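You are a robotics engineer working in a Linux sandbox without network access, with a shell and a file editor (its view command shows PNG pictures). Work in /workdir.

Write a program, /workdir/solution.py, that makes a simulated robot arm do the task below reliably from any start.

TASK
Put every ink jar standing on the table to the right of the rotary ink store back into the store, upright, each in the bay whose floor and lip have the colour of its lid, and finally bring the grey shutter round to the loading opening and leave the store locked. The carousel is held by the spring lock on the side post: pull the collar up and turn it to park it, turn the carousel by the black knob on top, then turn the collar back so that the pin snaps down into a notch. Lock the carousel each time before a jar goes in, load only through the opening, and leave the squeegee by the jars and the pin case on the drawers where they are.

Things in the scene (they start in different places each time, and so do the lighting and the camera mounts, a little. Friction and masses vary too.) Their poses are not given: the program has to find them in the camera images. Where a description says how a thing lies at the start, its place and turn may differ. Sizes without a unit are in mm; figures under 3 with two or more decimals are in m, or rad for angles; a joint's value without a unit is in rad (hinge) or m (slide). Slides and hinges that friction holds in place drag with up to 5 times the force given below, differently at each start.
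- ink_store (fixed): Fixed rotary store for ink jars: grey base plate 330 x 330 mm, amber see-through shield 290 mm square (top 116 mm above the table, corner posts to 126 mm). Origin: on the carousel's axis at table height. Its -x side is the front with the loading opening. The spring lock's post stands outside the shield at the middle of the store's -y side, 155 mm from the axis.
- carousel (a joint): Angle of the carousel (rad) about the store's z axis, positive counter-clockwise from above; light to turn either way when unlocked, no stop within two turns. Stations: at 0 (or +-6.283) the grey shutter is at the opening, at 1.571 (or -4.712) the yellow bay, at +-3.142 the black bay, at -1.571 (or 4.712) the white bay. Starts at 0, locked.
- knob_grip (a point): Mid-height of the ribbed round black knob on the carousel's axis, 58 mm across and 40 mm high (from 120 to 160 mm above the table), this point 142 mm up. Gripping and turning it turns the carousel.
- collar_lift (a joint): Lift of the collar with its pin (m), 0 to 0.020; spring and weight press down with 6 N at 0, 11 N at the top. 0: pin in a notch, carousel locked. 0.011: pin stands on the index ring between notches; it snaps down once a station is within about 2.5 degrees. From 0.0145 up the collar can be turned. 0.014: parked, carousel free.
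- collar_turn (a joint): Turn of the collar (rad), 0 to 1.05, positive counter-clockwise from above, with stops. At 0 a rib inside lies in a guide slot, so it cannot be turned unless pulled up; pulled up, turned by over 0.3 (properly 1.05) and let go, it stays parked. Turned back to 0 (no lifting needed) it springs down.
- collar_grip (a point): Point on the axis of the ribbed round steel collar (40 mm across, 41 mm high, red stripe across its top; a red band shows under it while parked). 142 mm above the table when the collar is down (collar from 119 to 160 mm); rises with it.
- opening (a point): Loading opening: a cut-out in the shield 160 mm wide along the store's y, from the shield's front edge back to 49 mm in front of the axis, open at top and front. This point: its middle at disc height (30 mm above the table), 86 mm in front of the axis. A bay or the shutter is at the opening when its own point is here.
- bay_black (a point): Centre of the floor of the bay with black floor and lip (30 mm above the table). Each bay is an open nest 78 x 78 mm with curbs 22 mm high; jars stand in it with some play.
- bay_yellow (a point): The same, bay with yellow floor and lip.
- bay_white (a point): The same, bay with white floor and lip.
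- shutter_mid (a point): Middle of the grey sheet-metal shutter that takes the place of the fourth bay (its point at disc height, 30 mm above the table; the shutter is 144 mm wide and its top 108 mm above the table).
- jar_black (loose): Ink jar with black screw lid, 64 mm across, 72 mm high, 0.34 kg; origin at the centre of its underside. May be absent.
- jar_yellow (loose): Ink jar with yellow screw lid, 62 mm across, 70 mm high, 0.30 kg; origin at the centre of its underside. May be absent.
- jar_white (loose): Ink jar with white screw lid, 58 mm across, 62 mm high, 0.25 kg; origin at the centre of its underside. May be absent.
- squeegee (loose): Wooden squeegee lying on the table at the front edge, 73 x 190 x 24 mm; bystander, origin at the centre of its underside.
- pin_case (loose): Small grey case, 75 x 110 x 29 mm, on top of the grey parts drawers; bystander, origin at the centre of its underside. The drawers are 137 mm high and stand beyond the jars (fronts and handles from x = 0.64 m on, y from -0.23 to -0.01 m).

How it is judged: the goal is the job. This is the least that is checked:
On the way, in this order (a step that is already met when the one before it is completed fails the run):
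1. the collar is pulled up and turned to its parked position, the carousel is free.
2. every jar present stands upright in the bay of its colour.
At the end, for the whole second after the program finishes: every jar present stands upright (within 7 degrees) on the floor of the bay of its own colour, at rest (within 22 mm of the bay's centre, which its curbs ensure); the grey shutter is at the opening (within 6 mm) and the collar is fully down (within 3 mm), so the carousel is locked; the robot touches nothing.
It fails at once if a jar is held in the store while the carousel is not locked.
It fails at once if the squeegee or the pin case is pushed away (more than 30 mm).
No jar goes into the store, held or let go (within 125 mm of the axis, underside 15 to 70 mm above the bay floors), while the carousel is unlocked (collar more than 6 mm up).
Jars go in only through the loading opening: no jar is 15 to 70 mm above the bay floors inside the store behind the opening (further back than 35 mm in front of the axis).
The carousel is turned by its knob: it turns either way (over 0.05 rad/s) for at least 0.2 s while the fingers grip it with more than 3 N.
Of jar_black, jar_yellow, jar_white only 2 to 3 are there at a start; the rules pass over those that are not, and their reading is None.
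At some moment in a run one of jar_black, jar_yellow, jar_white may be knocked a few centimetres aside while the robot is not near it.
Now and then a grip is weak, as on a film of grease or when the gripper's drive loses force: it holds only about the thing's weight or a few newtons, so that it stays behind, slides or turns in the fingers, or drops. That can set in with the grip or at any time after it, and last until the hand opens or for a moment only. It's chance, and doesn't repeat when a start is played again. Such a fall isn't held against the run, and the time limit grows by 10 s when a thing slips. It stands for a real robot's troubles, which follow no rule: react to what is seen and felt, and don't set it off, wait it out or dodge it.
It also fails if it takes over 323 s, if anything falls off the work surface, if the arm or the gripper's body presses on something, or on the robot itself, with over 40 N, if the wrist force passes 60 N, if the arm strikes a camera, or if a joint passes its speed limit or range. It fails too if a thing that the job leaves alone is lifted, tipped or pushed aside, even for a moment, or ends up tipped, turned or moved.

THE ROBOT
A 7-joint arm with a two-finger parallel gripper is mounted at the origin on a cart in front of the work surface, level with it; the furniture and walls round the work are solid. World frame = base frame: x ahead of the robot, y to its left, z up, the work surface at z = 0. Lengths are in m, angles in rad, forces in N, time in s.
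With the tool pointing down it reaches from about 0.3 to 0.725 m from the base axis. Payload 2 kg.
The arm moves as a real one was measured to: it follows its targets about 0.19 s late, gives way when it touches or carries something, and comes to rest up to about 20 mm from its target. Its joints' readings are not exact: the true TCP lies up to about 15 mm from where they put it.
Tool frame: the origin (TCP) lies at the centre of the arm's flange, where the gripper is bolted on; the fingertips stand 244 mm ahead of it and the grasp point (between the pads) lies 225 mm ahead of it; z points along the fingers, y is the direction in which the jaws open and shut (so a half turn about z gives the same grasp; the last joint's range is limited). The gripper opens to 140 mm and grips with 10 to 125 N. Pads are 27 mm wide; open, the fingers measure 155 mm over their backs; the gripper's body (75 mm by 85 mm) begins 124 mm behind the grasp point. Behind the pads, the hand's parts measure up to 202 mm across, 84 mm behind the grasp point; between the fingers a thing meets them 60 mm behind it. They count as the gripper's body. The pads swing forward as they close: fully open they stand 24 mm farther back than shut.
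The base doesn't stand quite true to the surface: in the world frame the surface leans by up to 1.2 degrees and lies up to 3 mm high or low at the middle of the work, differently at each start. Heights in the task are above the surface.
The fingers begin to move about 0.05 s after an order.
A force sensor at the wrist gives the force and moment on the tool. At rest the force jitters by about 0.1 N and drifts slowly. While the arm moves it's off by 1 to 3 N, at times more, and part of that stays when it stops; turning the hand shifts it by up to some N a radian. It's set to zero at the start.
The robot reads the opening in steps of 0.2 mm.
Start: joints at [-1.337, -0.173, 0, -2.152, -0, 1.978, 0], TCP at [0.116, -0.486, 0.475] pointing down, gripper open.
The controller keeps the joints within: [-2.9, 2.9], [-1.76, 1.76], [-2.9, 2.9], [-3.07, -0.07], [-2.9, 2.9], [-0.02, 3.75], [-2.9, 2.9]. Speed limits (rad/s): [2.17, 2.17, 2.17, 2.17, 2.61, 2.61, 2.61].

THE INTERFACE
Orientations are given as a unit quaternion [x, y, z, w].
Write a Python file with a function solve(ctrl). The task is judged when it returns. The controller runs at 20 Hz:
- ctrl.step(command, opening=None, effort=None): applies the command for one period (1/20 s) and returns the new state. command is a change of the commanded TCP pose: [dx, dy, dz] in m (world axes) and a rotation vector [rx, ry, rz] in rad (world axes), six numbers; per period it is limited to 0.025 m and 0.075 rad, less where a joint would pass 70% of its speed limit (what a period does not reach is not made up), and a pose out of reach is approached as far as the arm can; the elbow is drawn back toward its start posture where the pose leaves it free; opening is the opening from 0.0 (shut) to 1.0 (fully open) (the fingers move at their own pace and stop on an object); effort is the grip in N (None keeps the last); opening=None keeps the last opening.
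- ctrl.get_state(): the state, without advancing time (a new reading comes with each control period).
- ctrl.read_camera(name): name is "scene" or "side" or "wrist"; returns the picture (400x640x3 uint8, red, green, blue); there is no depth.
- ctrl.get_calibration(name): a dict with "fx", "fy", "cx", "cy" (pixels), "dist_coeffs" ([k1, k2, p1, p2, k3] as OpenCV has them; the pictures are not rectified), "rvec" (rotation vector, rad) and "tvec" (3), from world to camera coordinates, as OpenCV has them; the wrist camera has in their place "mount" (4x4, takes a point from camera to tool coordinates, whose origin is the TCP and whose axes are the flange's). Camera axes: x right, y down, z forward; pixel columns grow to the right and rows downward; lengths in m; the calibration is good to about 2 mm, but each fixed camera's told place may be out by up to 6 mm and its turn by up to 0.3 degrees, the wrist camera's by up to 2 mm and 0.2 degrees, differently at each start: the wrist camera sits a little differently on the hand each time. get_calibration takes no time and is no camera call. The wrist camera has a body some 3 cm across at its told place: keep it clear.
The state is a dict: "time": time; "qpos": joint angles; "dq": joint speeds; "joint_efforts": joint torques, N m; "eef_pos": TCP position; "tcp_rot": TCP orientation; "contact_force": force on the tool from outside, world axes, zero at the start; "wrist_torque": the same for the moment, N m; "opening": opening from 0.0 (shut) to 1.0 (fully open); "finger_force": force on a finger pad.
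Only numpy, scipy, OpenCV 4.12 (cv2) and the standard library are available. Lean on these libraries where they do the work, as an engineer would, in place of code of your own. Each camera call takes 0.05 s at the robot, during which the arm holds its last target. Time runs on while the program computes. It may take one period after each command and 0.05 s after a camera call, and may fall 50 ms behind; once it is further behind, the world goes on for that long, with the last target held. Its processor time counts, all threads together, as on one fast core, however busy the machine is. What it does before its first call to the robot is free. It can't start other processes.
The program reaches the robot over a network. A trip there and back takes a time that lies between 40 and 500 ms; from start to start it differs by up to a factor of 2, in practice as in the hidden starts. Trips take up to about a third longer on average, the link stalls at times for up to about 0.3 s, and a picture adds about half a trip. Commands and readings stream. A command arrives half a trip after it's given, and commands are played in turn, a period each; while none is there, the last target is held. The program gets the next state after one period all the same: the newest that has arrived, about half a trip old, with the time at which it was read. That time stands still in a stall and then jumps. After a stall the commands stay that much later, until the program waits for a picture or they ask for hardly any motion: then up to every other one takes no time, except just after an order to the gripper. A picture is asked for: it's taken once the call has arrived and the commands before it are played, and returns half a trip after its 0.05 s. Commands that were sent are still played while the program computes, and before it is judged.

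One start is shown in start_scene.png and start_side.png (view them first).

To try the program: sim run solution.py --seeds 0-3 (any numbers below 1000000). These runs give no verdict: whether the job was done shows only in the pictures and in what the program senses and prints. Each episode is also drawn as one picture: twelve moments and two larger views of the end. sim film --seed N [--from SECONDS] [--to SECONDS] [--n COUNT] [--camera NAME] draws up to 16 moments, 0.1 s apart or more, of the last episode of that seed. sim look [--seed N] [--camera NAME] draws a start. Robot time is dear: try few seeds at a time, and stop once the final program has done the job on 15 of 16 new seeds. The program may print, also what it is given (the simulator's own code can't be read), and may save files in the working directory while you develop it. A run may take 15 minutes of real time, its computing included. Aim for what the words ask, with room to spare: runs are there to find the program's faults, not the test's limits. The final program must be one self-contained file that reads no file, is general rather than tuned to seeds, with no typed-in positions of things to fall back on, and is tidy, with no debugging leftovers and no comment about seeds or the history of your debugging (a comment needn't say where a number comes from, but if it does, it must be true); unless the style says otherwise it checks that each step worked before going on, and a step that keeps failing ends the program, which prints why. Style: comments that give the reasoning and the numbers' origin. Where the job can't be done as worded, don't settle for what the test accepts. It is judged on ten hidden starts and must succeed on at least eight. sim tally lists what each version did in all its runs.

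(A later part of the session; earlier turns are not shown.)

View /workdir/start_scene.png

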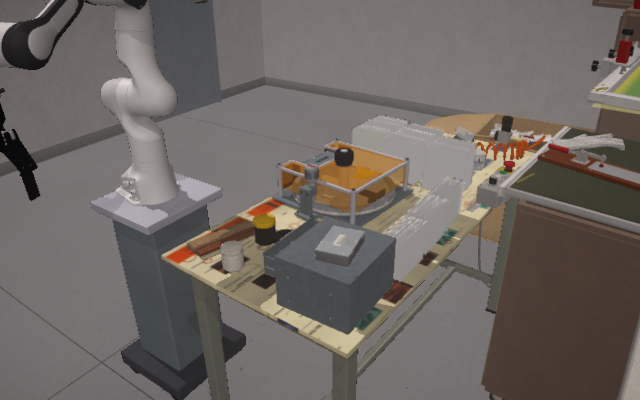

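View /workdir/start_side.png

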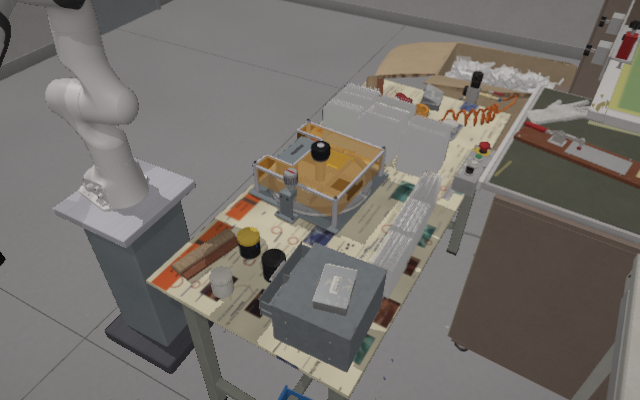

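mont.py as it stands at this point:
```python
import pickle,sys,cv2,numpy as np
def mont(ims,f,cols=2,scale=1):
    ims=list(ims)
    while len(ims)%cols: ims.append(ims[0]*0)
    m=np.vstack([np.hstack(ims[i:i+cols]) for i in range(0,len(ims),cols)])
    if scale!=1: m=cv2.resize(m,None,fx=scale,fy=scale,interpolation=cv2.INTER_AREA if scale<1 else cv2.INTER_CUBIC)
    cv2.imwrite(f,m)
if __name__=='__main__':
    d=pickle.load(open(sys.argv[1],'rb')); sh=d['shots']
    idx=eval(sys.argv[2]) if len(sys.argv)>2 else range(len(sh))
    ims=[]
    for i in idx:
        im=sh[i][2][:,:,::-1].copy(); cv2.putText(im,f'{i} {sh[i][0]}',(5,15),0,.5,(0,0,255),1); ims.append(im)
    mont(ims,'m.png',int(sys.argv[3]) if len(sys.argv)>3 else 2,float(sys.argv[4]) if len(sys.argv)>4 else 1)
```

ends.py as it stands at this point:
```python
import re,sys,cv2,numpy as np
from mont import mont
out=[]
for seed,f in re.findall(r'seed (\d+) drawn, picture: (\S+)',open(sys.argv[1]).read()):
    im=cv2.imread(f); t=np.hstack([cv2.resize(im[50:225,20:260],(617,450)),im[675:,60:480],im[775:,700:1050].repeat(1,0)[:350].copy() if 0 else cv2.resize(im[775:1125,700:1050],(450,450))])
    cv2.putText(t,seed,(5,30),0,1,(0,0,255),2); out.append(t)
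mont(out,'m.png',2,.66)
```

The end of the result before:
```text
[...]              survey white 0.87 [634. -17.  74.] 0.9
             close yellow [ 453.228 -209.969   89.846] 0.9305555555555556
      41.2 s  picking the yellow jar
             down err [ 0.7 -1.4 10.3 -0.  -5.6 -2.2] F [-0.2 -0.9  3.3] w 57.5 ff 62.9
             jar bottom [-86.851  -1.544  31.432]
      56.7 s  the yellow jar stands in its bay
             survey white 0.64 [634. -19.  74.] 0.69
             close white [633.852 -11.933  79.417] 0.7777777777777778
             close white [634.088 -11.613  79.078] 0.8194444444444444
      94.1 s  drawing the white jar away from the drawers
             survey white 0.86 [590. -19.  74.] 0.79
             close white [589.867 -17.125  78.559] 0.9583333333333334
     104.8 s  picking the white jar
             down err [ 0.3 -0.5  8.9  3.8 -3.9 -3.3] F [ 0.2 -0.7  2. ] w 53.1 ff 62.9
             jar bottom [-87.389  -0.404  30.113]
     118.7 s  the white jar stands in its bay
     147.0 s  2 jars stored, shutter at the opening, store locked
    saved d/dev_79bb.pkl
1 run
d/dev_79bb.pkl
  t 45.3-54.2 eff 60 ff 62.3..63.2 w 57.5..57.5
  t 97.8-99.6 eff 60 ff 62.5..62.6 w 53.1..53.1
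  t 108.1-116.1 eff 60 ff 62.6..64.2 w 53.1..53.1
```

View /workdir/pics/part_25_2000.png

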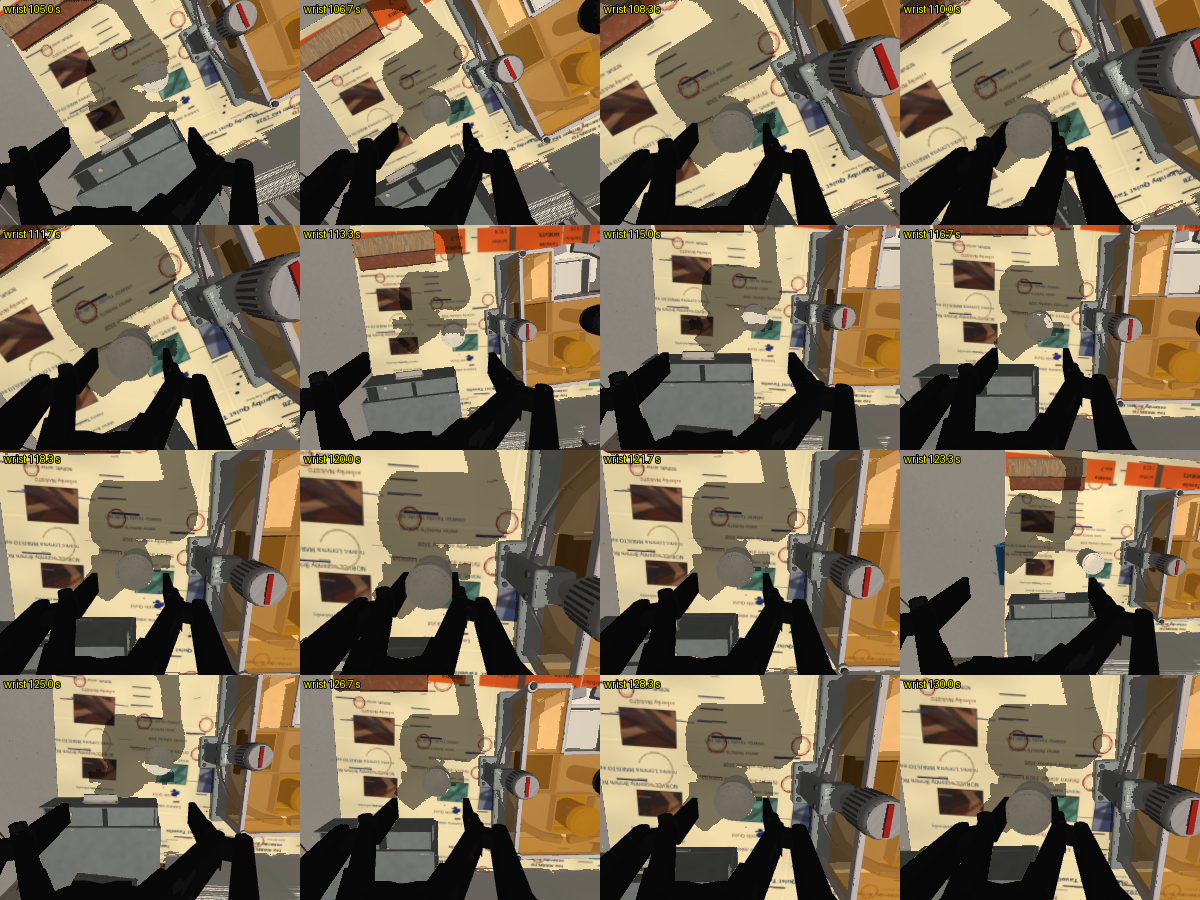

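```bash
cd /workdir && sim run solution.py --seeds 2008-2015 > v4.txt; grep -v "collar up\|printed\|drawn" v4.txt; grep -B1 "jars stored" v4.txt | grep collar; python3 ends.py v4.txt; sim tally | tail -3
```

```bash
cd /workdir && cat p2_see.py p3_det.py | grep -v '#DBG'
```

```text
seed 2008: ran (194.68 s, 1.15 s of it while the program computed)
  peaks (forces smoothed over 0.04 s; joint_speed as a share of its limit): {'wrist_N': 17.35, 'joint_speed': 0.64}
      45.7 s  picking the yellow jar
      60.3 s  the yellow jar stands in its bay
      92.3 s  drawing the black jar away from the drawers
     102.5 s  picking the black jar
     117.6 s  the black jar stands in its bay
     150.2 s  picking the white jar
     165.7 s  the white jar stands in its bay
     193.2 s  3 jars stored, shutter at the opening, store locked
seed 2009: ran (201.47 s, 1.13 s of it while the program computed)
  peaks (forces smoothed over 0.04 s; joint_speed as a share of its limit): {'wrist_N': 17.42, 'joint_speed': 0.64}
      44.9 s  picking the yellow jar
      61.9 s  the yellow jar stands in its bay
      96.0 s  drawing the black jar away from the drawers
     106.0 s  picking the black jar
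     121.1 s  the black jar stands in its bay
     154.9 s  picking the white jar
     170.5 s  the white jar stands in its bay
     199.8 s  3 jars stored, shutter at the opening, store locked
seed 2010: ran (197.16 s, 0.65 s of it while the program computed)
  peaks (forces smoothed over 0.04 s; joint_speed as a share of its limit): {'wrist_N': 17.35, 'joint_speed': 0.5}
      48.1 s  picking the yellow jar
      64.3 s  the yellow jar stands in its bay
     101.8 s  picking the black jar
     118.0 s  the black jar stands in its bay
     153.0 s  picking the white jar
     168.7 s  the white jar stands in its bay
     195.6 s  3 jars stored, shutter at the opening, store locked
seed 2011: ran (138.21 s, 0.6 s of it while the program computed)
  peaks (forces smoothed over 0.04 s; joint_speed as a share of its limit): {'wrist_N': 15.85, 'joint_speed': 0.51}
      47.0 s  picking the black jar
      61.2 s  the black jar stands in its bay
      94.1 s  picking the white jar
     109.6 s  the white jar stands in its bay
     136.5 s  2 jars stored, shutter at the opening, store locked
seed 2012: ran (196.12 s, 0.91 s of it while the program computed)
  peaks (forces smoothed over 0.04 s; joint_speed as a share of its limit): {'wrist_N': 17.21, 'joint_speed': 0.5}
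      46.3 s  picking the yellow jar
      63.0 s  the yellow jar stands in its bay
      97.3 s  picking the black jar
     113.6 s  the black jar stands in its bay
     148.5 s  picking the white jar
     164.8 s  the white jar stands in its bay
     194.5 s  3 jars stored, shutter at the opening, store locked
seed 2013: ran (53.12 s, 0.75 s of it while the program computed)
  peaks (forces smoothed over 0.04 s; joint_speed as a share of its limit): {'wrist_N': 15.64, 'joint_speed': 0.5}
    Stopped: the yellow jar could not be found standing and put into its bay.
seed 2014: ran (207.82 s, 0.97 s of it while the program computed)
  peaks (forces smoothed over 0.04 s; joint_speed as a share of its limit): {'wrist_N': 16.89, 'joint_speed': 0.51}
      55.2 s  picking the yellow jar
      72.3 s  the yellow jar stands in its bay
     111.0 s  picking the black jar
     126.1 s  the black jar stands in its bay
     159.8 s  picking the white jar
     175.6 s  the white jar stands in its bay
     206.1 s  3 jars stored, shutter at the opening, store locked
seed 2015: ran (193.77 s, 0.56 s of it while the program computed)
  peaks (forces smoothed over 0.04 s; joint_speed as a share of its limit): {'wrist_N': 16.92, 'joint_speed': 0.5}
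      48.1 s  picking the yellow jar
      63.5 s  the yellow jar stands in its bay
      98.4 s  picking the black jar
     113.4 s  the black jar stands in its bay
     148.3 s  picking the white jar
     163.7 s  the white jar stands in its bay
     192.1 s  3 jars stored, shutter at the opening, store locked
8 run
     193.2 s  collar up -1 mm and turned 0.01, carousel at 359.5 degrees
     199.8 s  collar up -1 mm and turned -0.00, carousel at 360.1 degrees
     195.6 s  collar up -1 mm and turned -0.00, carousel at 360.2 degrees
     136.5 s  collar up -1 mm and turned -0.01, carousel at 359.4 degrees
     194.5 s  collar up -1 mm and turned -0.00, carousel at 359.6 degrees
     206.1 s  collar up -0 mm and turned 0.00, carousel at 360.2 degrees
     192.1 s  collar up -1 mm and turned -0.01, carousel at 360.0 degrees
version 18, dev.py: 1 runs, on seeds 1009; peak wrist force 16 N, highest fall 0 mm, largest shift of a thing to be left alone 0 mm
version 19, dev.py: 2 runs, on seeds 1009,2000; peak wrist force 18 N, highest fall 0 mm, largest shift of a thing to be left alone 0 mm
version 20, solution.py as it stands: 16 runs, on seeds 2000-2015; peak wrist force 18 N, highest fall 857 mm, largest shift of a thing to be left alone 23 mm
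```

```text


# ---------------------------------------------------------------- pictures

class Camera:
    """Hands out undistorted pictures together with the pose they were taken from."""
    SIZE = (720, 460)       # a margin round the 640 x 400 picture keeps its stretched corners

    def __init__(self, ctrl, name):
        self.ctrl, self.name = ctrl, name
        self.cal = cal = ctrl.get_calibration(name)
        K = np.array([[cal["fx"], 0, cal["cx"]], [0, cal["fy"], cal["cy"]], [0, 0, 1]])
        self.K = K + [[0, 0, 40], [0, 0, 30], [0, 0, 0]]
        self.maps = cv2.initUndistortRectifyMap(
            K, np.asarray(cal["dist_coeffs"]), None, self.K, self.SIZE, cv2.CV_32FC1)

    def take(self):
        image = cv2.remap(self.ctrl.read_camera(self.name), *self.maps, cv2.INTER_LINEAR)
        if "mount" in self.cal:
            state = self.ctrl.get_state()
            tcp = pose(Rot.from_quat(state["tcp_rot"]), state["eef_pos"])
            from_world = np.linalg.inv(tcp @ self.cal["mount"])
        else:
            from_world = pose(Rot.from_rotvec(self.cal["rvec"]), self.cal["tvec"])
        return View(image.astype(np.float32), self.K, from_world)


class View:
    """A picture and the transform that takes points of some frame to the camera."""

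    def __init__(self, image, K, to_camera):
        self.image, self.K, self.to_camera = image, K, to_camera

    def in_frame(self, T):
        return View(self.image, self.K, self.to_camera @ T)

    @property
    def eye(self):
        return np.linalg.inv(self.to_camera)[:3, 3]

    def project(self, points):
        p = apply(self.to_camera, points) @ self.K.T
        return p[..., :2] / p[..., 2:]

    def sample(self, points, image=None):
        """Colours seen at an (m, n, 3) array of points; zero outside the picture."""
        return cv2.remap(self.image if image is None else image,
                         self.project(points).astype(np.float32), None, cv2.INTER_LINEAR)

    def top_view(self, centre, half, cell):
        """The level square round a point as from straight above (rows x, columns y)."""
        n = round(half / cell)
        plane = np.array([[0, cell, centre[0] - n * cell], [cell, 0, centre[1] - n * cell],
                          [0, 0, centre[2]], [0, 0, 1]])
        image = cv2.warpPerspective(self.image, self.K @ self.to_camera[:3] @ plane,
                                    (2 * n + 1, 2 * n + 1),
                                    flags=cv2.INTER_LINEAR | cv2.WARP_INVERSE_MAP)
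        return image, (np.arange(2 * n + 1) - n) * cell


def warmth(rgb):
    """About 0 on greys, 0.27 on the amber shield, 0.4 on yellow; shade hardly alters it."""
    return (rgb[..., 0] - rgb[..., 2]) / (rgb.sum(-1) + 20)


def peak_places(profiles):
    """Sub-sample index of the highest value in each row, and that value."""
    rows = np.arange(len(profiles))
    k = profiles[:, 1:-1].argmax(1) + 1
    a, b, c = profiles[rows, k - 1], profiles[rows, k], profiles[rows, k + 1]
    return k + np.clip(0.5 * (c - a) / np.maximum(2 * b - a - c, 1e-6), -1, 1), b


# ---------------------------------------------------------------- the store

# Heights and places in the store's frame, from the task's description.
SHIELD_TOP = 0.116
KNOB_TOP = 0.160
COLLAR_XY = np.array([0.0, -0.155])
BAY_RADIUS = 0.086
BAY_FLOOR = 0.030
CURB_TOP = 0.052
# Where the amber top meets its grey frame, counter-clockwise; measured in wrist pictures.
AMBER_OUTLINE = np.array([(-140, -140), (140, -140), (140, 140), (-140, 140), (-140, 86),
                          (-42, 86), (-42, -86), (-140, -86)]) * MM


def edge_points(corners, z, spacing, margin):
    """Points along a closed counter-clockwise polygon, and their outward normals."""
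    points, normals = [], []
    for a, b in zip(corners, np.roll(corners, -1, 0)):
        length = np.linalg.norm(b - a)
        along = (b - a) / length
        for s in np.arange(margin, length - margin, spacing):
            points.append([*(a + s * along), z])
            normals.append([along[1], -along[0], 0])
    return np.array(points), np.array(normals)


def match_store(view, centre, half, least_warmth=0.16):
    """Rough pose of the store near a point, from the U shape of its amber top."""
    cell, n = 4 * MM, 52
    image, axis = view.top_view([*centre[:2], SHIELD_TOP], half + n * cell, cell)
    red, green, blue = np.moveaxis(image, -1, 0)
    # Amber has its green about midway between red and blue; orange print has far less.
    amber = np.float32((warmth(image) > least_warmth) & (green - blue > 0.35 * (red - blue)))
    best = (-np.inf,)
    for yaw in np.radians(np.arange(-36, 37, 3)):
        corners = AMBER_OUTLINE @ spin(yaw)[:2, :2].T / cell + n
        shape = np.zeros((2 * n + 1, 2 * n + 1), np.float32)
        cv2.fillPoly(shape, [np.round(corners[:, ::-1] * 16).astype(np.int32)], 1, shift=4)
        rim = cv2.dilate(shape, np.ones((7, 7))) - shape
        scores = cv2.matchTemplate(amber, shape / shape.sum() - 0.5 * rim / rim.sum(), cv2.TM_CCORR)
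        _, score, _, (col, row) = cv2.minMaxLoc(scores)
        best = max(best, (score, yaw, row, col))
    score, yaw, row, col = best
    if score < 0.3:
        return None
    return pose(Rot.from_euler("z", yaw), [centre[0] + axis[row + n], centre[1] + axis[col + n], 0])


def fit_store(view, store):
    """Refine the store's pose on the amber-to-grey edges of its top; None if they do not fit."""
    points, normals = edge_points(AMBER_OUTLINE, SHIELD_TOP, 4 * MM, 8 * MM)
    pivot, lean = pose(pos=(0, 0, SHIELD_TOP)), store[:2, 2]
    for reach in (12, 6, 3, 3):
        seen = view.in_frame(store)
        offsets = np.arange(-reach - 3, reach + 3.1, 0.5) * MM
        colours = seen.sample(points[:, None] + offsets[:, None] * normals[:, None])
        chroma = colours[..., 0] - colours[..., 2]
        inside, outside = colours[:, :-12], colours[:, 12:]
        # The black fingers and things that hide the frame fail this test of both sides.
        valid = (warmth(inside) > 0.15) & (warmth(outside) < 0.12) & (outside.min(-1) > 38)
        slope = chroma[:, 4:-8] - chroma[:, 8:-4]
        place, strength = peak_places(slope * cv2.dilate(valid.astype(np.uint8), np.ones((1, 5))))
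        good = strength > 12
        if good.sum() < 50:
            return None
        p, n = points[good], normals[good]
        found = seen.project(p + (offsets[6] + place[good] * 0.5 * MM)[:, None] * n)
        tangent = seen.project(p + np.cross([0, 0, MM], n)) - seen.project(p)
        across = tangent[:, ::-1] * [1, -1] / np.linalg.norm(tangent, axis=1)[:, None]

        def moved(x):
            return store @ pivot @ pose(Rot.from_rotvec(x[3:]), x[:3]) @ np.linalg.inv(pivot)

        def residuals(x):
            T = moved(x)
            miss = ((view.in_frame(T).project(p) - found) * across).sum(1)
            # Part of a flat outline fixes the lean only weakly: stay near the lean given.
            return np.r_[miss, (T[:2, 2] - lean) * 50]

        fit = least_squares(residuals, np.zeros(6), loss="cauchy", f_scale=reach / 6,
                            x_scale=[MM] * 3 + [0.005] * 3, max_nfev=6)
        store = moved(fit.x)
    close = np.abs(fit.fun[:-2]) < 1.0
    if min((close & (np.abs(n[:, k]) > 0.5)).sum() for k in (0, 1)) < 12:
        return None
    return store


def find_stripe(view):
    """The collar's lift and turn from its red stripe (view in the store's frame), or None."""
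    image, axis = view.top_view([*COLLAR_XY, KNOB_TOP + 7 * MM], 30 * MM, 0.5 * MM)
    red, green, blue = np.moveaxis(image, -1, 0)
    redness = (red - green - np.abs(green - blue)) / (red + 10)
    # Shadow and a smudged lens pale the stripe: lower the limit until a bar of its size appears.
    for least in (0.3, 0.2, 0.12, 0.06):
        _, labels, stats, _ = cv2.connectedComponentsWithStats((redness > least).astype(np.uint8))
        for label in 1 + np.flatnonzero(stats[1:, cv2.CC_STAT_AREA] > 300):
            xy = axis[np.argwhere(labels == label)]
            variances, directions = np.linalg.eigh(np.cov(xy.T))
            width, length = np.sqrt(12 * variances)
            if not (25 * MM < length < 36 * MM and width < 8 * MM):
                continue
            # The stripe's middle is on the collar's axis: see at what height our ray passes it.
            ray = np.r_[COLLAR_XY + xy.mean(0), KNOB_TOP + 7 * MM] - view.eye
            point = view.eye + ray * ((COLLAR_XY - view.eye[:2]) @ ray[:2]) / (ray[:2] @ ray[:2])
            turn = wrap(2 * np.arctan2(directions[1, 1], directions[0, 1]) - 1.0) / 2 + 0.5
            return point[2] - KNOB_TOP, turn
    return None


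STATIONS = {"shutter": 0.0, "yellow": np.pi / 2, "black": np.pi, "white": 3 * np.pi / 2}


def carousel_edges():
    """Points on the carousel's straight edges at angle 0, and their normals."""
    def box(near, far, half_width, z):
        corners = np.array([(-far, -half_width), (-near, -half_width),
                            (-near, half_width), (-far, half_width)]) * MM
        return edge_points(corners, z, 5 * MM, 3 * MM)

    # Measured in wrist pictures: the shutter's top and label; a bay's coloured floor and curbs.
    shutter = [box(50, 120, 71.5, 0.108), box(82.5, 92.5, 30, 0.108)]
    bay = [box(49, 123, 37, BAY_FLOOR), box(47, 125, 39, CURB_TOP), box(43, 130, 43, CURB_TOP)]
    parts = [(apply(spin(-angle), points), apply(spin(-angle), normals))
             for name, angle in STATIONS.items()
             for points, normals in (shutter if name == "shutter" else bay)]
    return tuple(np.vstack(column) for column in zip(*parts))


def find_carousel_angle(view):
    """The carousel's angle, from a view in the store's frame."""
    def turned(points, angles):
        flat = (points[:, 0] + 1j * points[:, 1]) * np.exp(1j * angles)[:, None]
        return np.stack([flat.real, flat.imag, np.broadcast_to(points[:, 2], flat.shape)], -1)

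    def edge_scores(angles):
        one, other = (view.sample(turned(points + side * MM * normals, angles), logs)
                      for side in (1, -1))
        return np.minimum(np.abs(one - other).mean(-1), 0.12).mean(1)

    logs = np.log(view.image + 15)
    points, normals = carousel_edges()
    angles = np.radians(np.arange(360))

    # The edges fix the angle closely but look much alike every quarter turn; the yellow and the
    # black bay (or their lids) tell which. Under the amber, colours are judged by the rest there.
    grid = np.mgrid[-111:-60:10, -25:26:10].reshape(2, -1).T * MM
    places = turned(np.c_[grid, np.full(len(grid), CURB_TOP)], angles)
    rgb = view.sample(places)
    red, chroma = rgb[..., 0], rgb[..., 0] - rgb[..., 2]
    through = view.eye + (places - view.eye) * (view.eye[2] - SHIELD_TOP) / (view.eye[2] - CURB_TOP)
    bare = (through[..., 0] < -0.042) & (np.abs(through[..., 1]) < 0.086)
    black = np.where(bare, red < 60, red < 0.85 * np.median(red[~bare])).mean(1)
    yellow = np.where(bare, warmth(rgb) > 0.25, chroma > 1.15 * np.median(chroma[~bare])).mean(1)
    colours = np.roll(black, 180) + np.roll(yellow, 90)
    scores = edge_scores(angles) + 0.02 * colours

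    fine = angles[scores.argmax()] + np.radians(np.arange(-2, 2.1, 0.25))
    return wrap(fine[0] + np.radians(0.25) * peak_places(edge_scores(fine)[None])[0][0])


# ---------------------------------------------------------------- the jars

# Height and mass are from the task's description. The lids' diameters, as the camera sees them,
# were set so that the height found from a lid's size agrees with where the jar then touched down.
Jar = namedtuple("Jar", "across height mass")
JARS = {"yellow": Jar(0.0599, 0.070, 0.30), "black": Jar(0.0615, 0.072, 0.34),
        "white": Jar(0.0564, 0.062, 0.25)}

# Black lids were seen as bright as 80 through a smudge, white ones as dark as 81 in shadow.
# Between these limits, which leave room on both sides, brightness says nothing.
DARK, BRIGHT = 55, 135


def cream(rgb):
    """Shadows give the cloth any brightness, but it stays creamier than a white lid."""
    return (rgb[..., 0] + rgb[..., 1]) / 2 - rgb[..., 2]


def lid_coloured(rgb, colour):
    """Loose test of pixels against a lid's colour, in light or shade and through a smudged lens."""
    red, green, blue = np.moveaxis(rgb, -1, 0)
    if colour == "yellow":
        return (warmth(rgb) > 0.15) & (green - blue > 0.6 * (red - blue))
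    if colour == "black":
        return (green < BRIGHT) & (rgb.max(-1) - rgb.min(-1) < 35) & (green > 5)
    return (green > DARK) & (np.abs(warmth(rgb)) < 0.07)


def edge_fit(image, outline, normals):
    """For every shift of an outline (in cells), how well edges run along it: -1 to 1.

    Only an edge's direction counts, hardly its strength, so that a white lid is found on
    a glaring cloth as well as in shadow."""
    level = image.mean(-1) + 15
    layers = np.dstack([40 * np.log(level), 150 * cream(image) / level])
    slope = cv2.Sobel(layers, -1, 0, 1, scale=1 / 8) + 1j * cv2.Sobel(layers, -1, 1, 0, scale=1 / 8)
    # Squaring the complex slope makes light-to-dark and dark-to-light edges count alike.
    field = (slope ** 2).sum(-1) / ((np.abs(slope) ** 2).sum(-1) + 0.7 ** 2)
    field = cv2.GaussianBlur(np.dstack([field.real, field.imag]), (3, 3), 0.5)
    n = int(np.abs(outline).max()) + 2
    kernel = np.zeros((2 * n + 1, 2 * n + 1), complex)
    cells = tuple(np.round(outline + n).astype(int).T)
    np.add.at(kernel, cells, (normals[:, 0] + 1j * normals[:, 1]) ** 2 / len(outline))
    return cv2.filter2D(field[..., 0], -1, kernel.real) + cv2.filter2D(field[..., 1], -1, kernel.imag)


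def find_lids(view, colour, centre, half, base, least):
    """Likely places (score, xy) of the lid of a jar standing at height base, best first."""
    jar = JARS[colour]
    cell, pad = 2 * MM, 20
    image, axis = view.top_view([*centre, base + jar.height], half + pad * cell, cell)
    radius = jar.across / 2 / cell
    disc = cv2.circle(np.zeros((2 * pad + 1,) * 2, np.float32), (pad, pad), round(radius - 2), 1, -1)
    filled = cv2.filter2D(lid_coloured(image, colour).astype(np.float32), -1, disc / disc.sum())
    # Of the discs that have the colour, a lid is one with an edge all round its rim.
    rays = circle(180)[:, :2]
    scores = (edge_fit(image, radius * rays, rays) * (filled > 0.8))[pad:-pad, pad:-pad].copy()
    found = []
    while scores.max() > least and len(found) < 6:
        row, col = np.unravel_index(scores.argmax(), scores.shape)
        found.append((scores.max(), np.asarray(centre) + axis[[row + pad, col + pad]]))
        cv2.circle(scores, (int(col), int(row)), round(1.5 * radius), 0, -1)
    return found


def could_be_either(view, colour, lid):
    """Is this lid of a grey that a black as well as a white one can have?"""
    return colour != "yellow" and DARK < np.median(view.top_view(lid, 18 * MM, 3 * MM)[0][..., 1]) < BRIGHT


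def circle(count):
    angles = 2 * np.pi * np.arange(count) / count
    return np.c_[np.cos(angles), np.sin(angles), np.zeros(count)]


def fit_lid(view, colour, guess):
    """Centre of a level lid from its outline, and the share of the outline that is round.

    The outline's size gives the distance, and so the height."""
    radius = JARS[colour].across / 2
    centre, rays = np.array(guess, float), circle(72)
    for reach in (6, 3):
        radii = radius + np.arange(-reach - 1, reach + 1.1, 0.5) * MM
        colours = view.sample(centre + rays[:, None] * radii[:, None])
        inner, outer = colours[:, :-4], colours[:, 4:]
        change = np.abs((outer - inner).mean(-1)) + 4 * np.abs(cream(outer - inner))
        place, _ = peak_places(change / np.sqrt((inner + outer).mean(-1) + 30))
        rim = centre[:2] + rays[:, :2] * (radii[2] + place * 0.5 * MM)[:, None]
        fit = least_squares(lambda c: (np.linalg.norm(rim - c[:2], axis=1) - c[2]) / MM,
                            [*centre[:2], radius], loss="cauchy", f_scale=0.3, x_scale=MM)
        centre = view.eye + (np.r_[fit.x[:2], centre[2]] - view.eye) * radius / fit.x[2]
    roundness = np.mean(np.abs(fit.fun) < 0.6)
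    if colour == "white":
        # A ring printed on the cloth is round too, but about as creamy within as without:
        # it differed by up to 0.015, a lid even in glare by 0.025.
        within, without = (view.sample(centre + rays[:, None] * (radius + d)) + 1
                           for d in (-7 * MM, 7 * MM))
        if np.median(cream(without) / without.mean(-1) - cream(within) / within.mean(-1)) < 0.02:
            roundness = 0.0
    return centre, roundness
```

View /workdir/m.png

```bash
cd /workdir && grep -A12 "^seed 2013: ran" v4.txt; sim film --seed 2013 --from 0 --to 53 --n 16 --camera side
```

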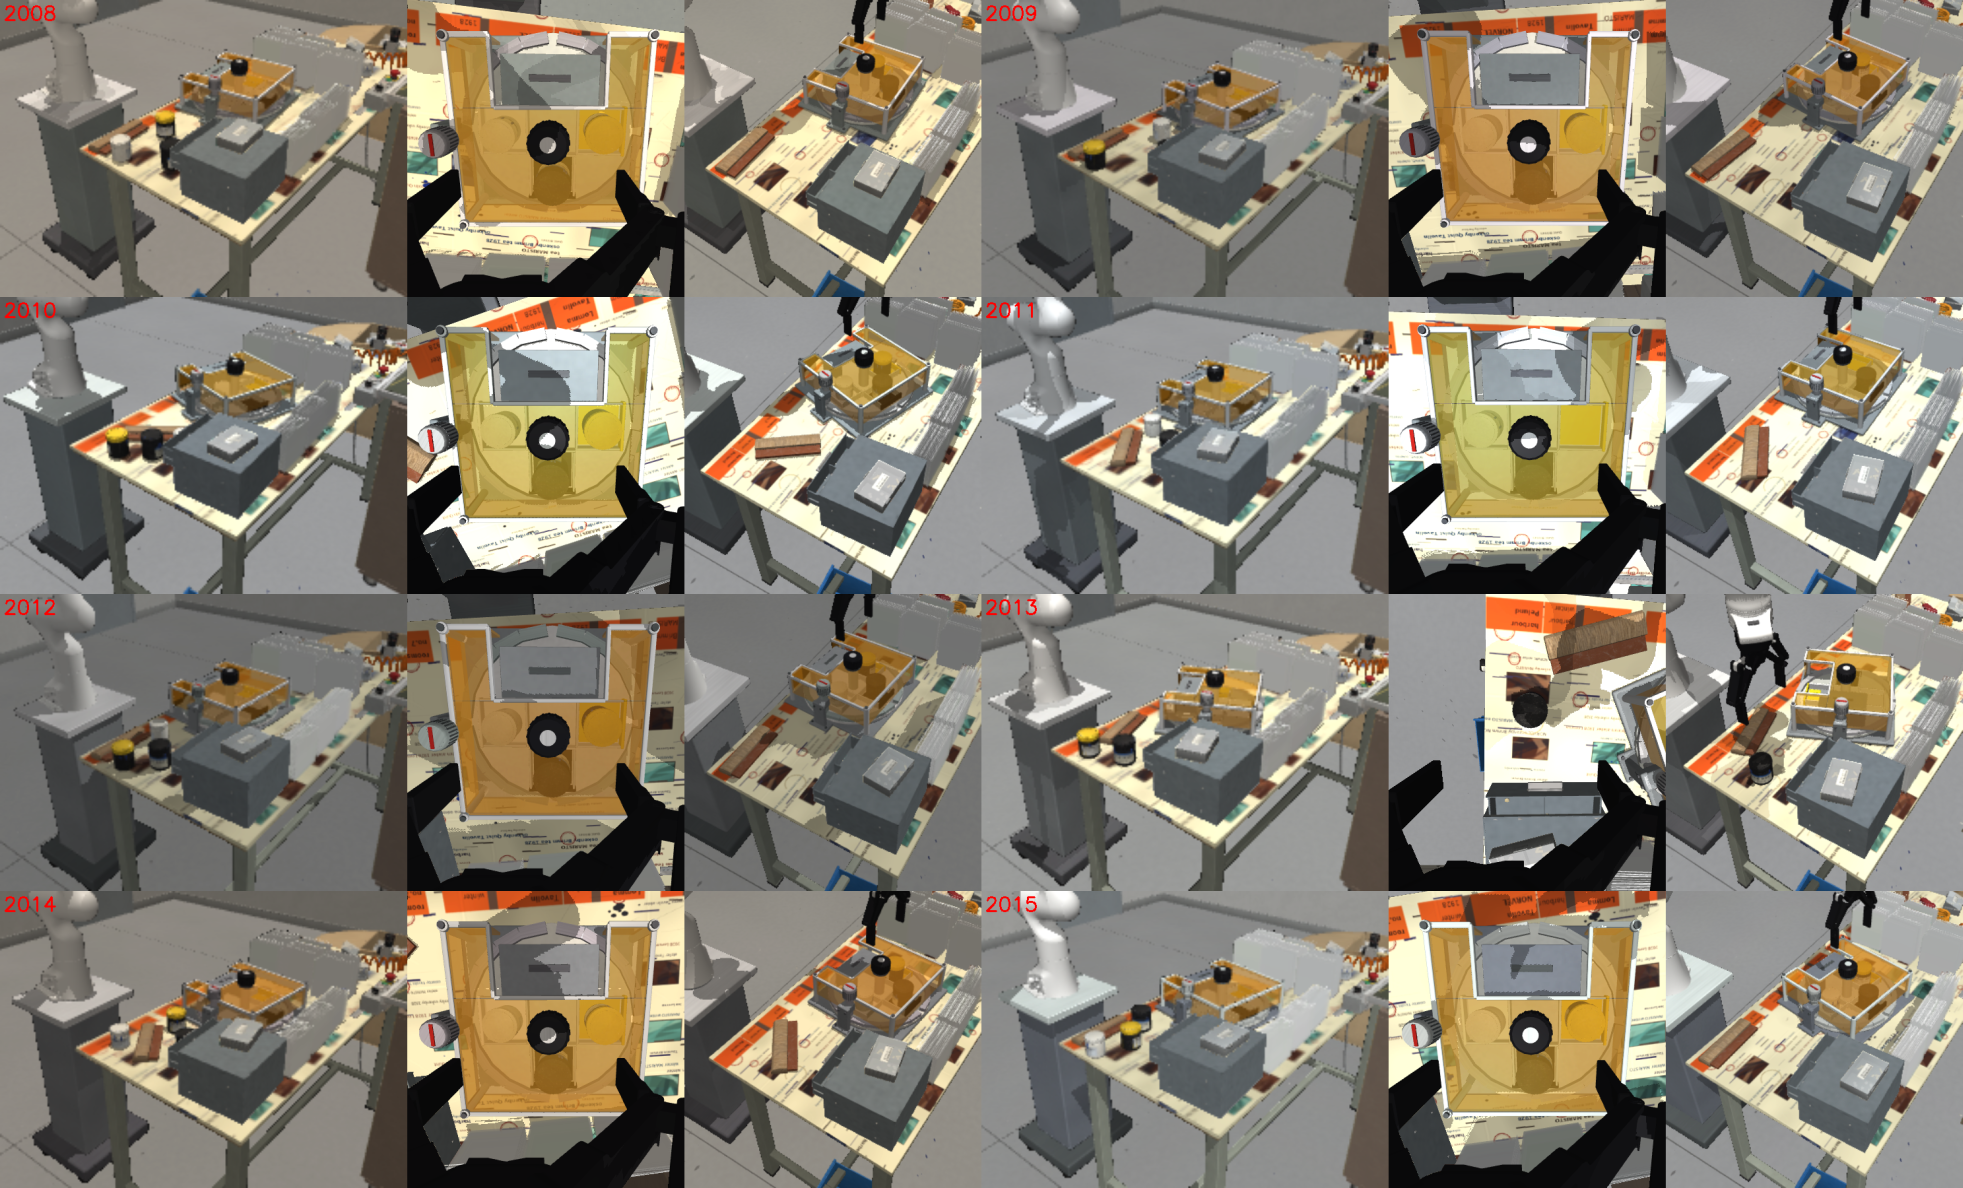

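```text
seed 2013: ran (53.12 s, 0.75 s of it while the program computed)
  peaks (forces smoothed over 0.04 s; joint_speed as a share of its limit): {'wrist_N': 15.64, 'joint_speed': 0.5}
  printed:
       5.3 s  collar up -1 mm and turned -0.00, carousel at 0.1 degrees
      10.8 s  collar up -1 mm and turned -0.00, carousel at 0.2 degrees
      21.2 s  collar up 13 mm and turned 1.05, carousel at 0.1 degrees
      31.8 s  collar up 13 mm and turned 1.05, carousel at 89.7 degrees
      40.8 s  collar up -1 mm and turned -0.00, carousel at 89.6 degrees
    Stopped: the yellow jar could not be found standing and put into its bay.
seed 2014: ran (207.82 s, 0.97 s of it while the program computed)
  peaks (forces smoothed over 0.04 s; joint_speed as a share of its limit): {'wrist_N': 16.89, 'joint_speed': 0.51}
  printed:
       5.2 s  collar up -0 mm and turned -0.00, carousel at 0.1 degrees
picture: /workdir/pics/part_26_2013.png
```

View /workdir/pics/part_26_2013.png

```bash
cd /workdir && cat when.py
```

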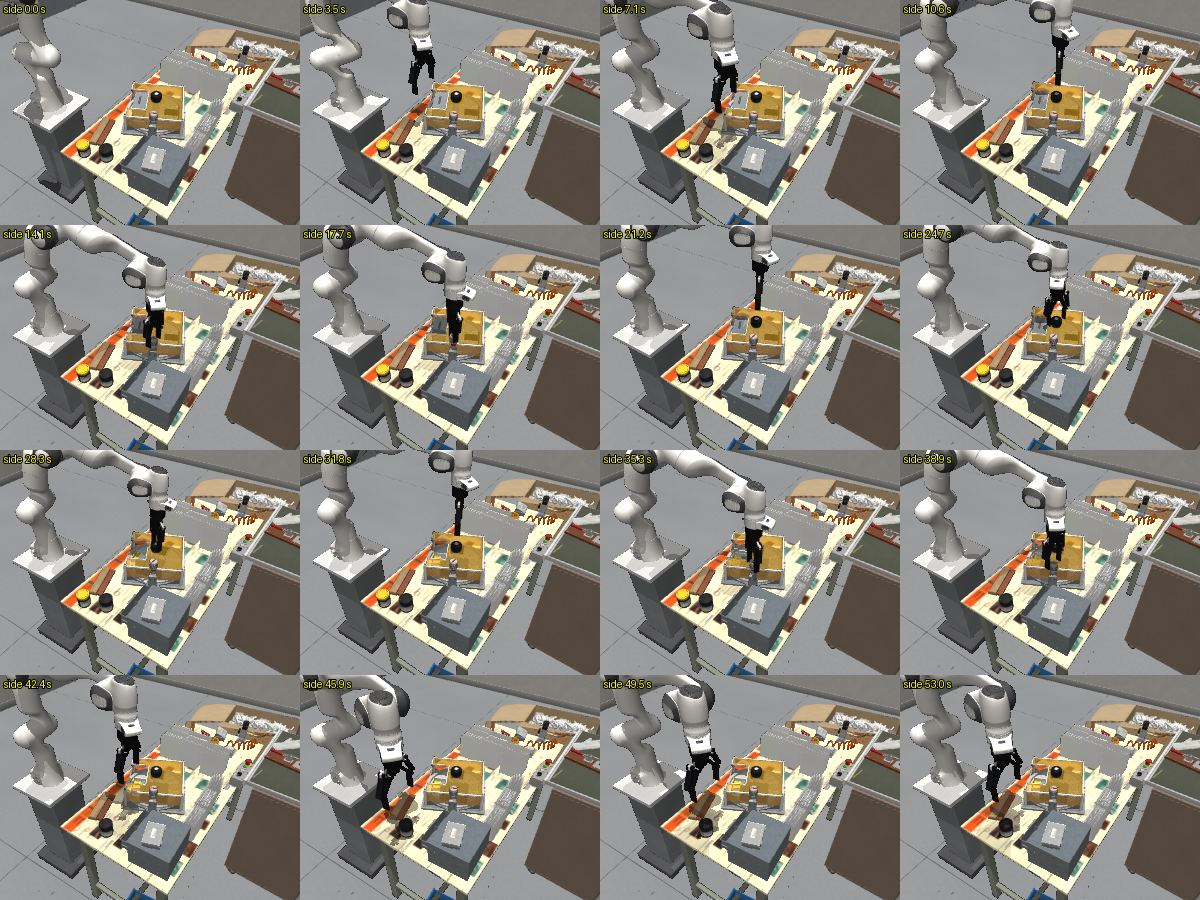

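```text
import subprocess,sys,cv2,numpy as np,re
def film(s,*a):
    o=subprocess.run(['sim','film','--seed',str(s),'--camera','side',*map(str,a)],capture_output=True,text=True).stdout
    return cv2.imread(re.search(r'picture: (\S+)',o)[1])
rows=[]
for s in sys.argv[1:]:
    im=film(s,'--from',0,'--to',120,'--n',16); H,W=im.shape[0]//4,im.shape[1]//4
    t=[np.vstack([im[r*H:r*H+14,c*W:c*W+100],im[r*H+70:r*H+190,c*W+50:c*W+150]]) for r in range(4) for c in range(4)]
    rows.append(np.hstack(t))
cv2.imwrite('m.png',cv2.resize(np.vstack([np.vstack([r[:,:800],r[:,800:]]) for r in rows]),None,fx=1.9,fy=1.9,interpolation=cv2.INTER_CUBIC))
```

```bash
cd /workdir && sim film --seed 2013 --from 35.3 --to 39 --n 16 --camera side; python3 - <<'F'
import re,cv2,numpy as np
out=[]
for seed,f in re.findall(r'seed (\d+) drawn, picture: (\S+)',open('v4.txt').read()):
    import subprocess
    o=subprocess.run(['sim','film','--seed',seed,'--camera','side','--from','0','--to','400','--n','2'],capture_output=True,text=True).stdout
    im=cv2.imread(re.search(r'picture: (\S+)',o)[1]); print(seed,im.shape)
    W=im.shape[1]//2 if im.shape[1]/im.shape[0]<3.5 else im.shape[1]//4
    a,b=im[:,:W],im[:,W:2*W]; H=im.shape[0]
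    t=cv2.addWeighted(a,.5,b,.5,0)[int(.35*H):int(.85*H),int(.17*W):int(.57*W)]
    t=cv2.resize(t,(480,450),interpolation=cv2.INTER_CUBIC); cv2.putText(t,seed,(5,30),0,1,(0,0,255),2); out.append(t)
from mont import mont
mont(out,'m.png',4)
F
```

```text
picture: /workdir/pics/part_27_2013.png
2008 (450, 1200, 3)
2009 (450, 1200, 3)
2010 (450, 1200, 3)
2011 (450, 1200, 3)
2012 (450, 1200, 3)
2013 (450, 1200, 3)
2014 (450, 1200, 3)
2015 (450, 1200, 3)
```

View /workdir/pics/part_27_2013.png

View /workdir/m.png

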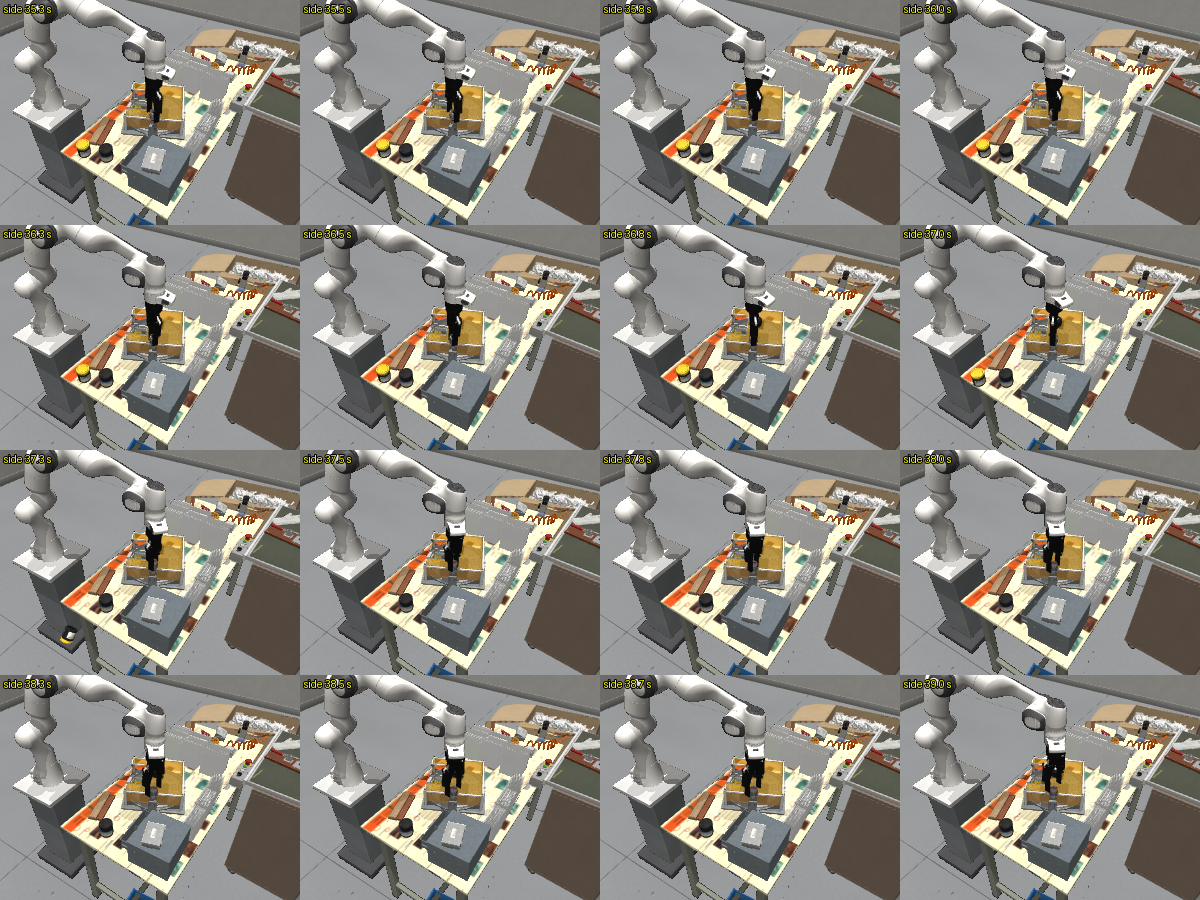

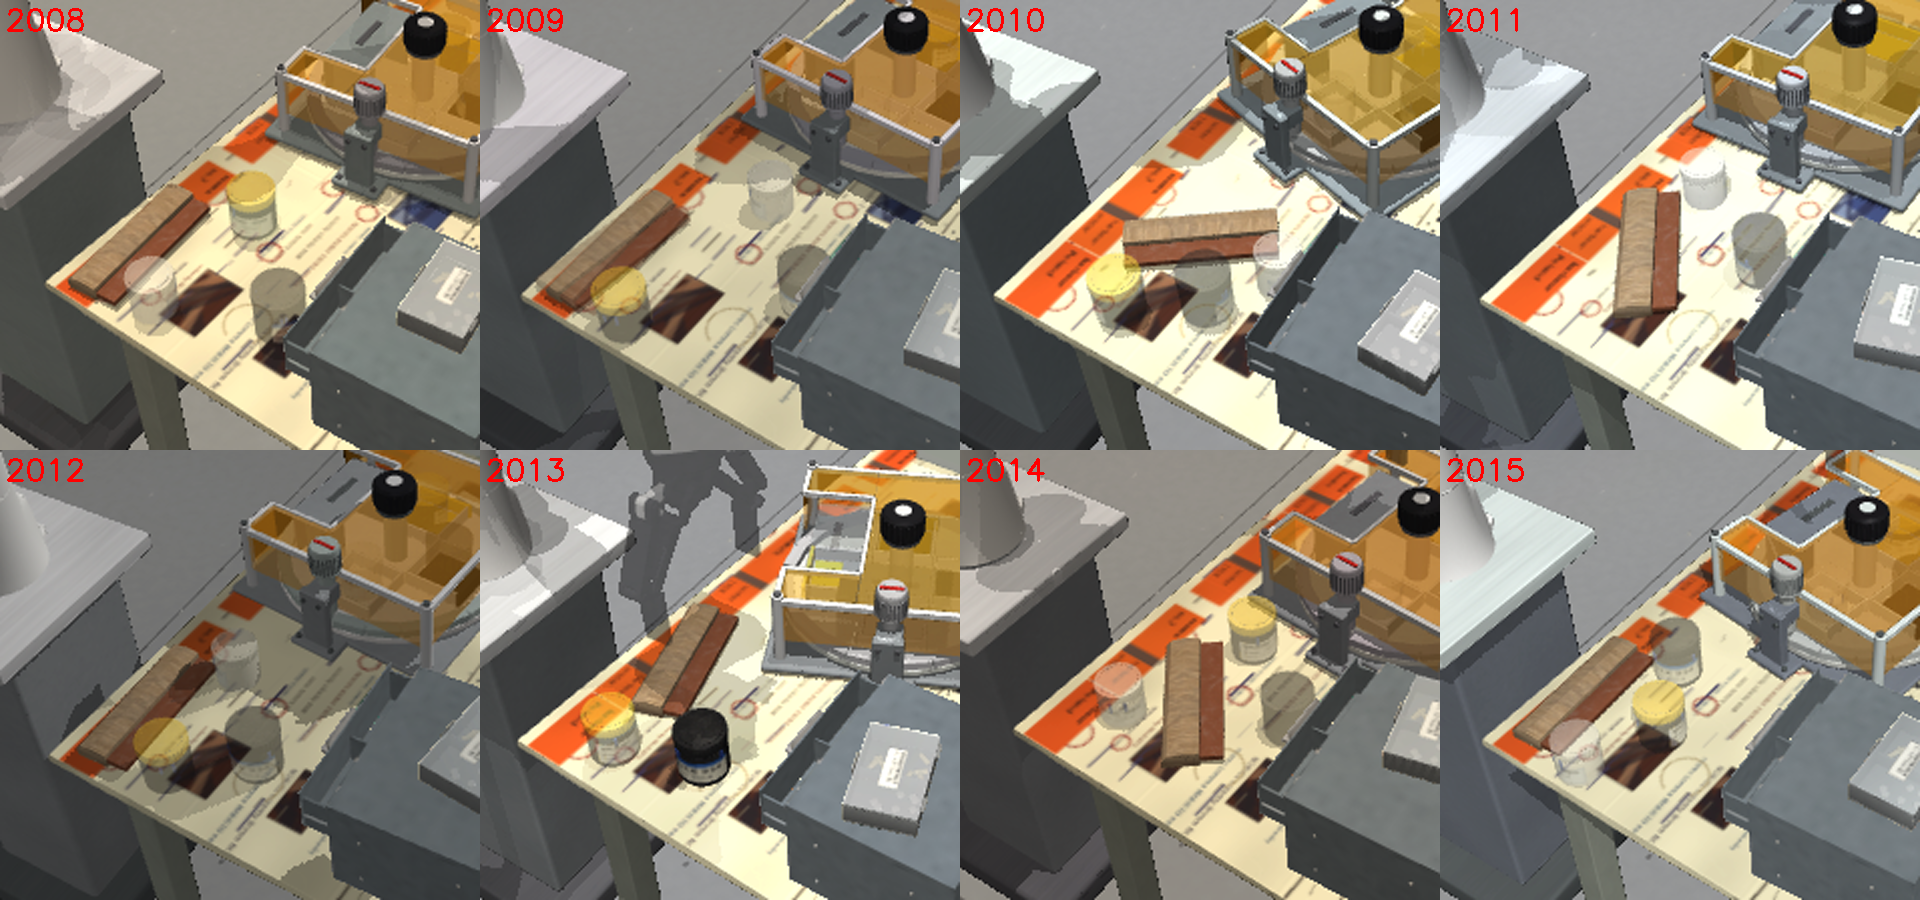

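```bash
cd /workdir && sim film --seed 2009 --from 0 --to 60 --n 16 --camera side
```

```text
picture: /workdir/pics/part_36_2009.png
```

```bash
cd /workdir && python3 - <<'F'
import cv2,numpy as np
im=cv2.imread('pics/part_36_2009.png');H,W=225,300
t=[cv2.resize(np.vstack([im[r*H:r*H+14,c*W:c*W+130],im[r*H+70:r*H+185,c*W+50:c*W+180]]),None,fx=3,fy=3,interpolation=cv2.INTER_CUBIC) for r in range(4) for c in range(4)]
from mont import mont
mont(t,'m.png',4)
F
```

View /workdir/m.png

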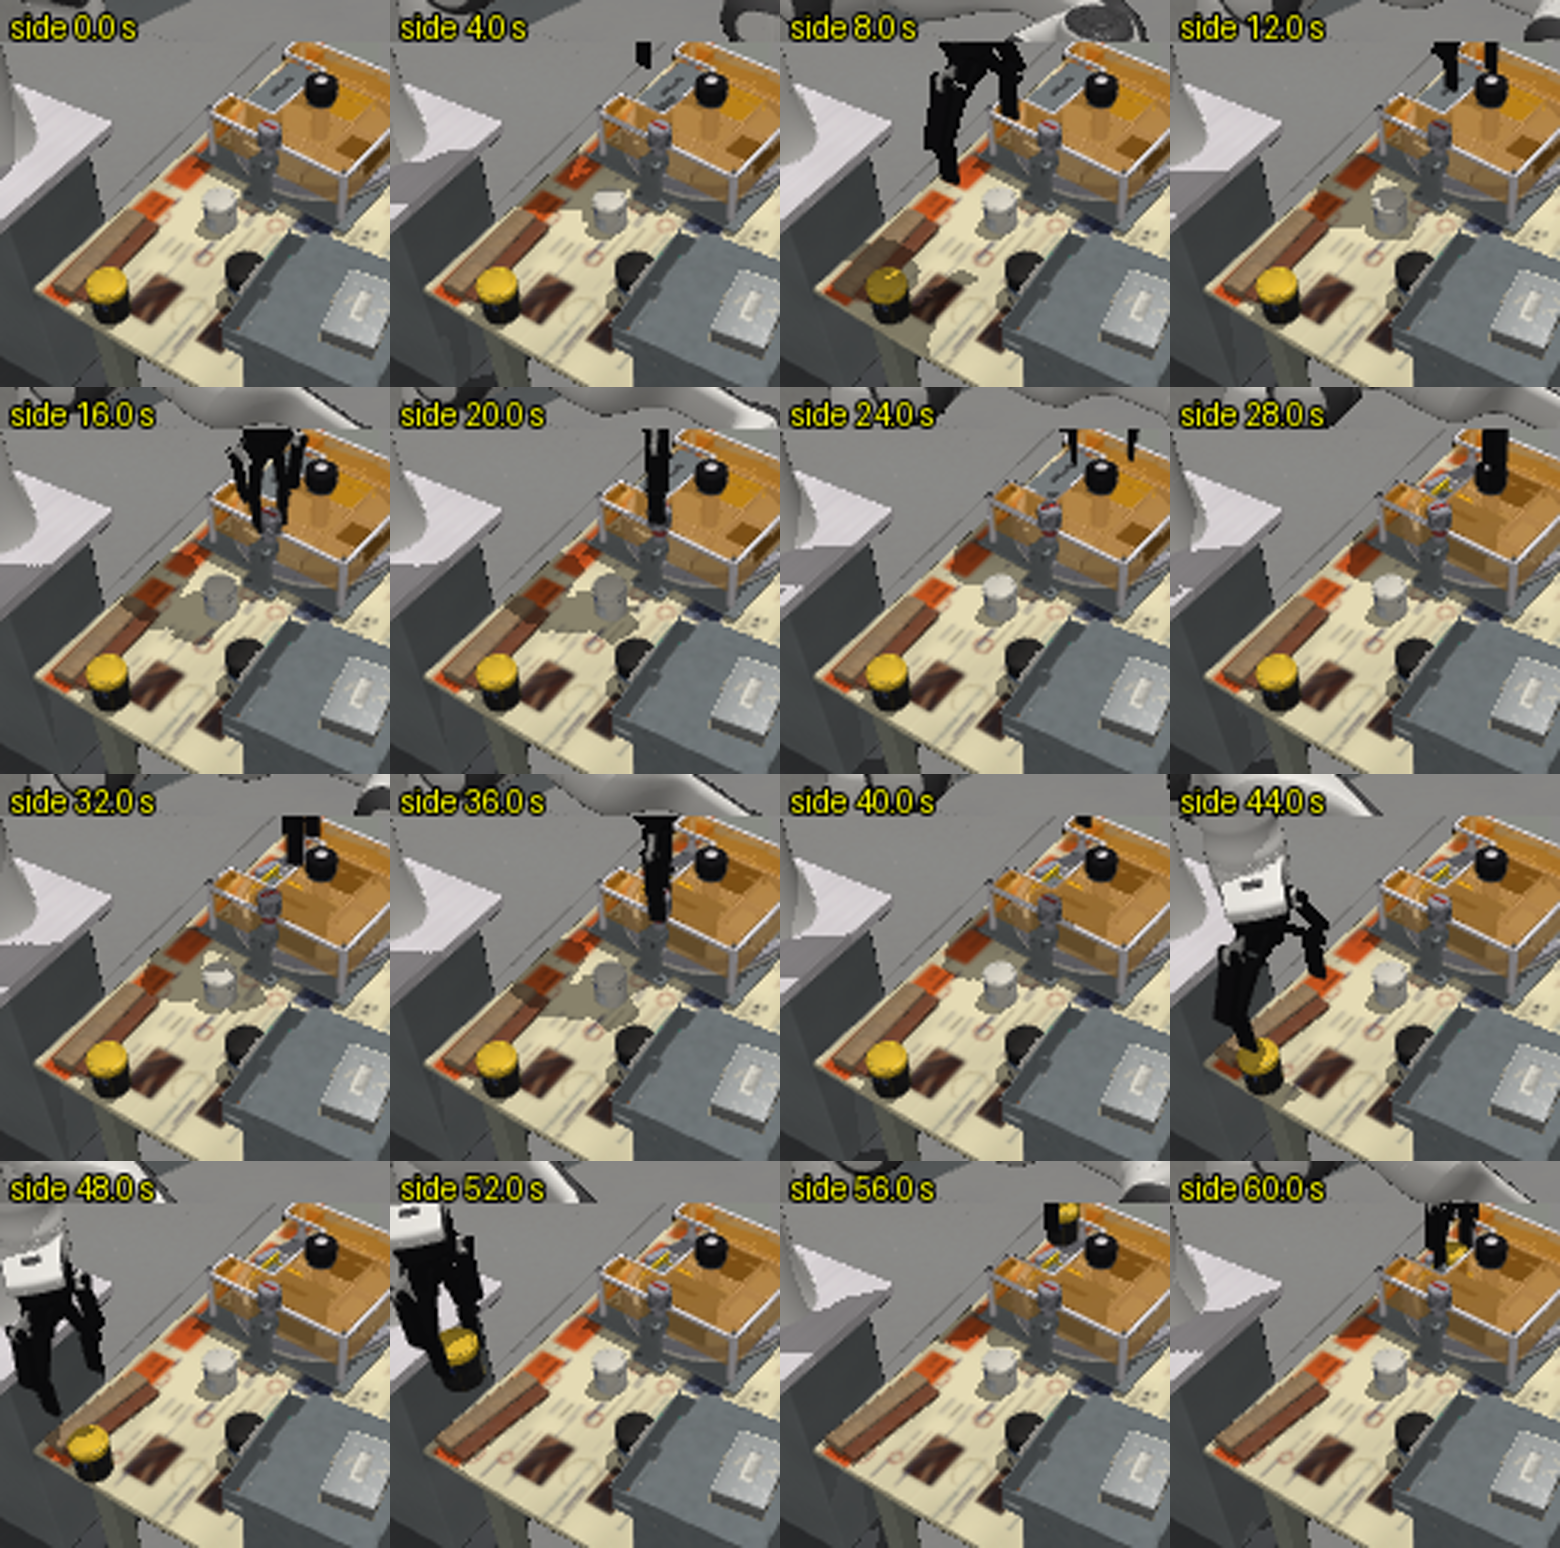

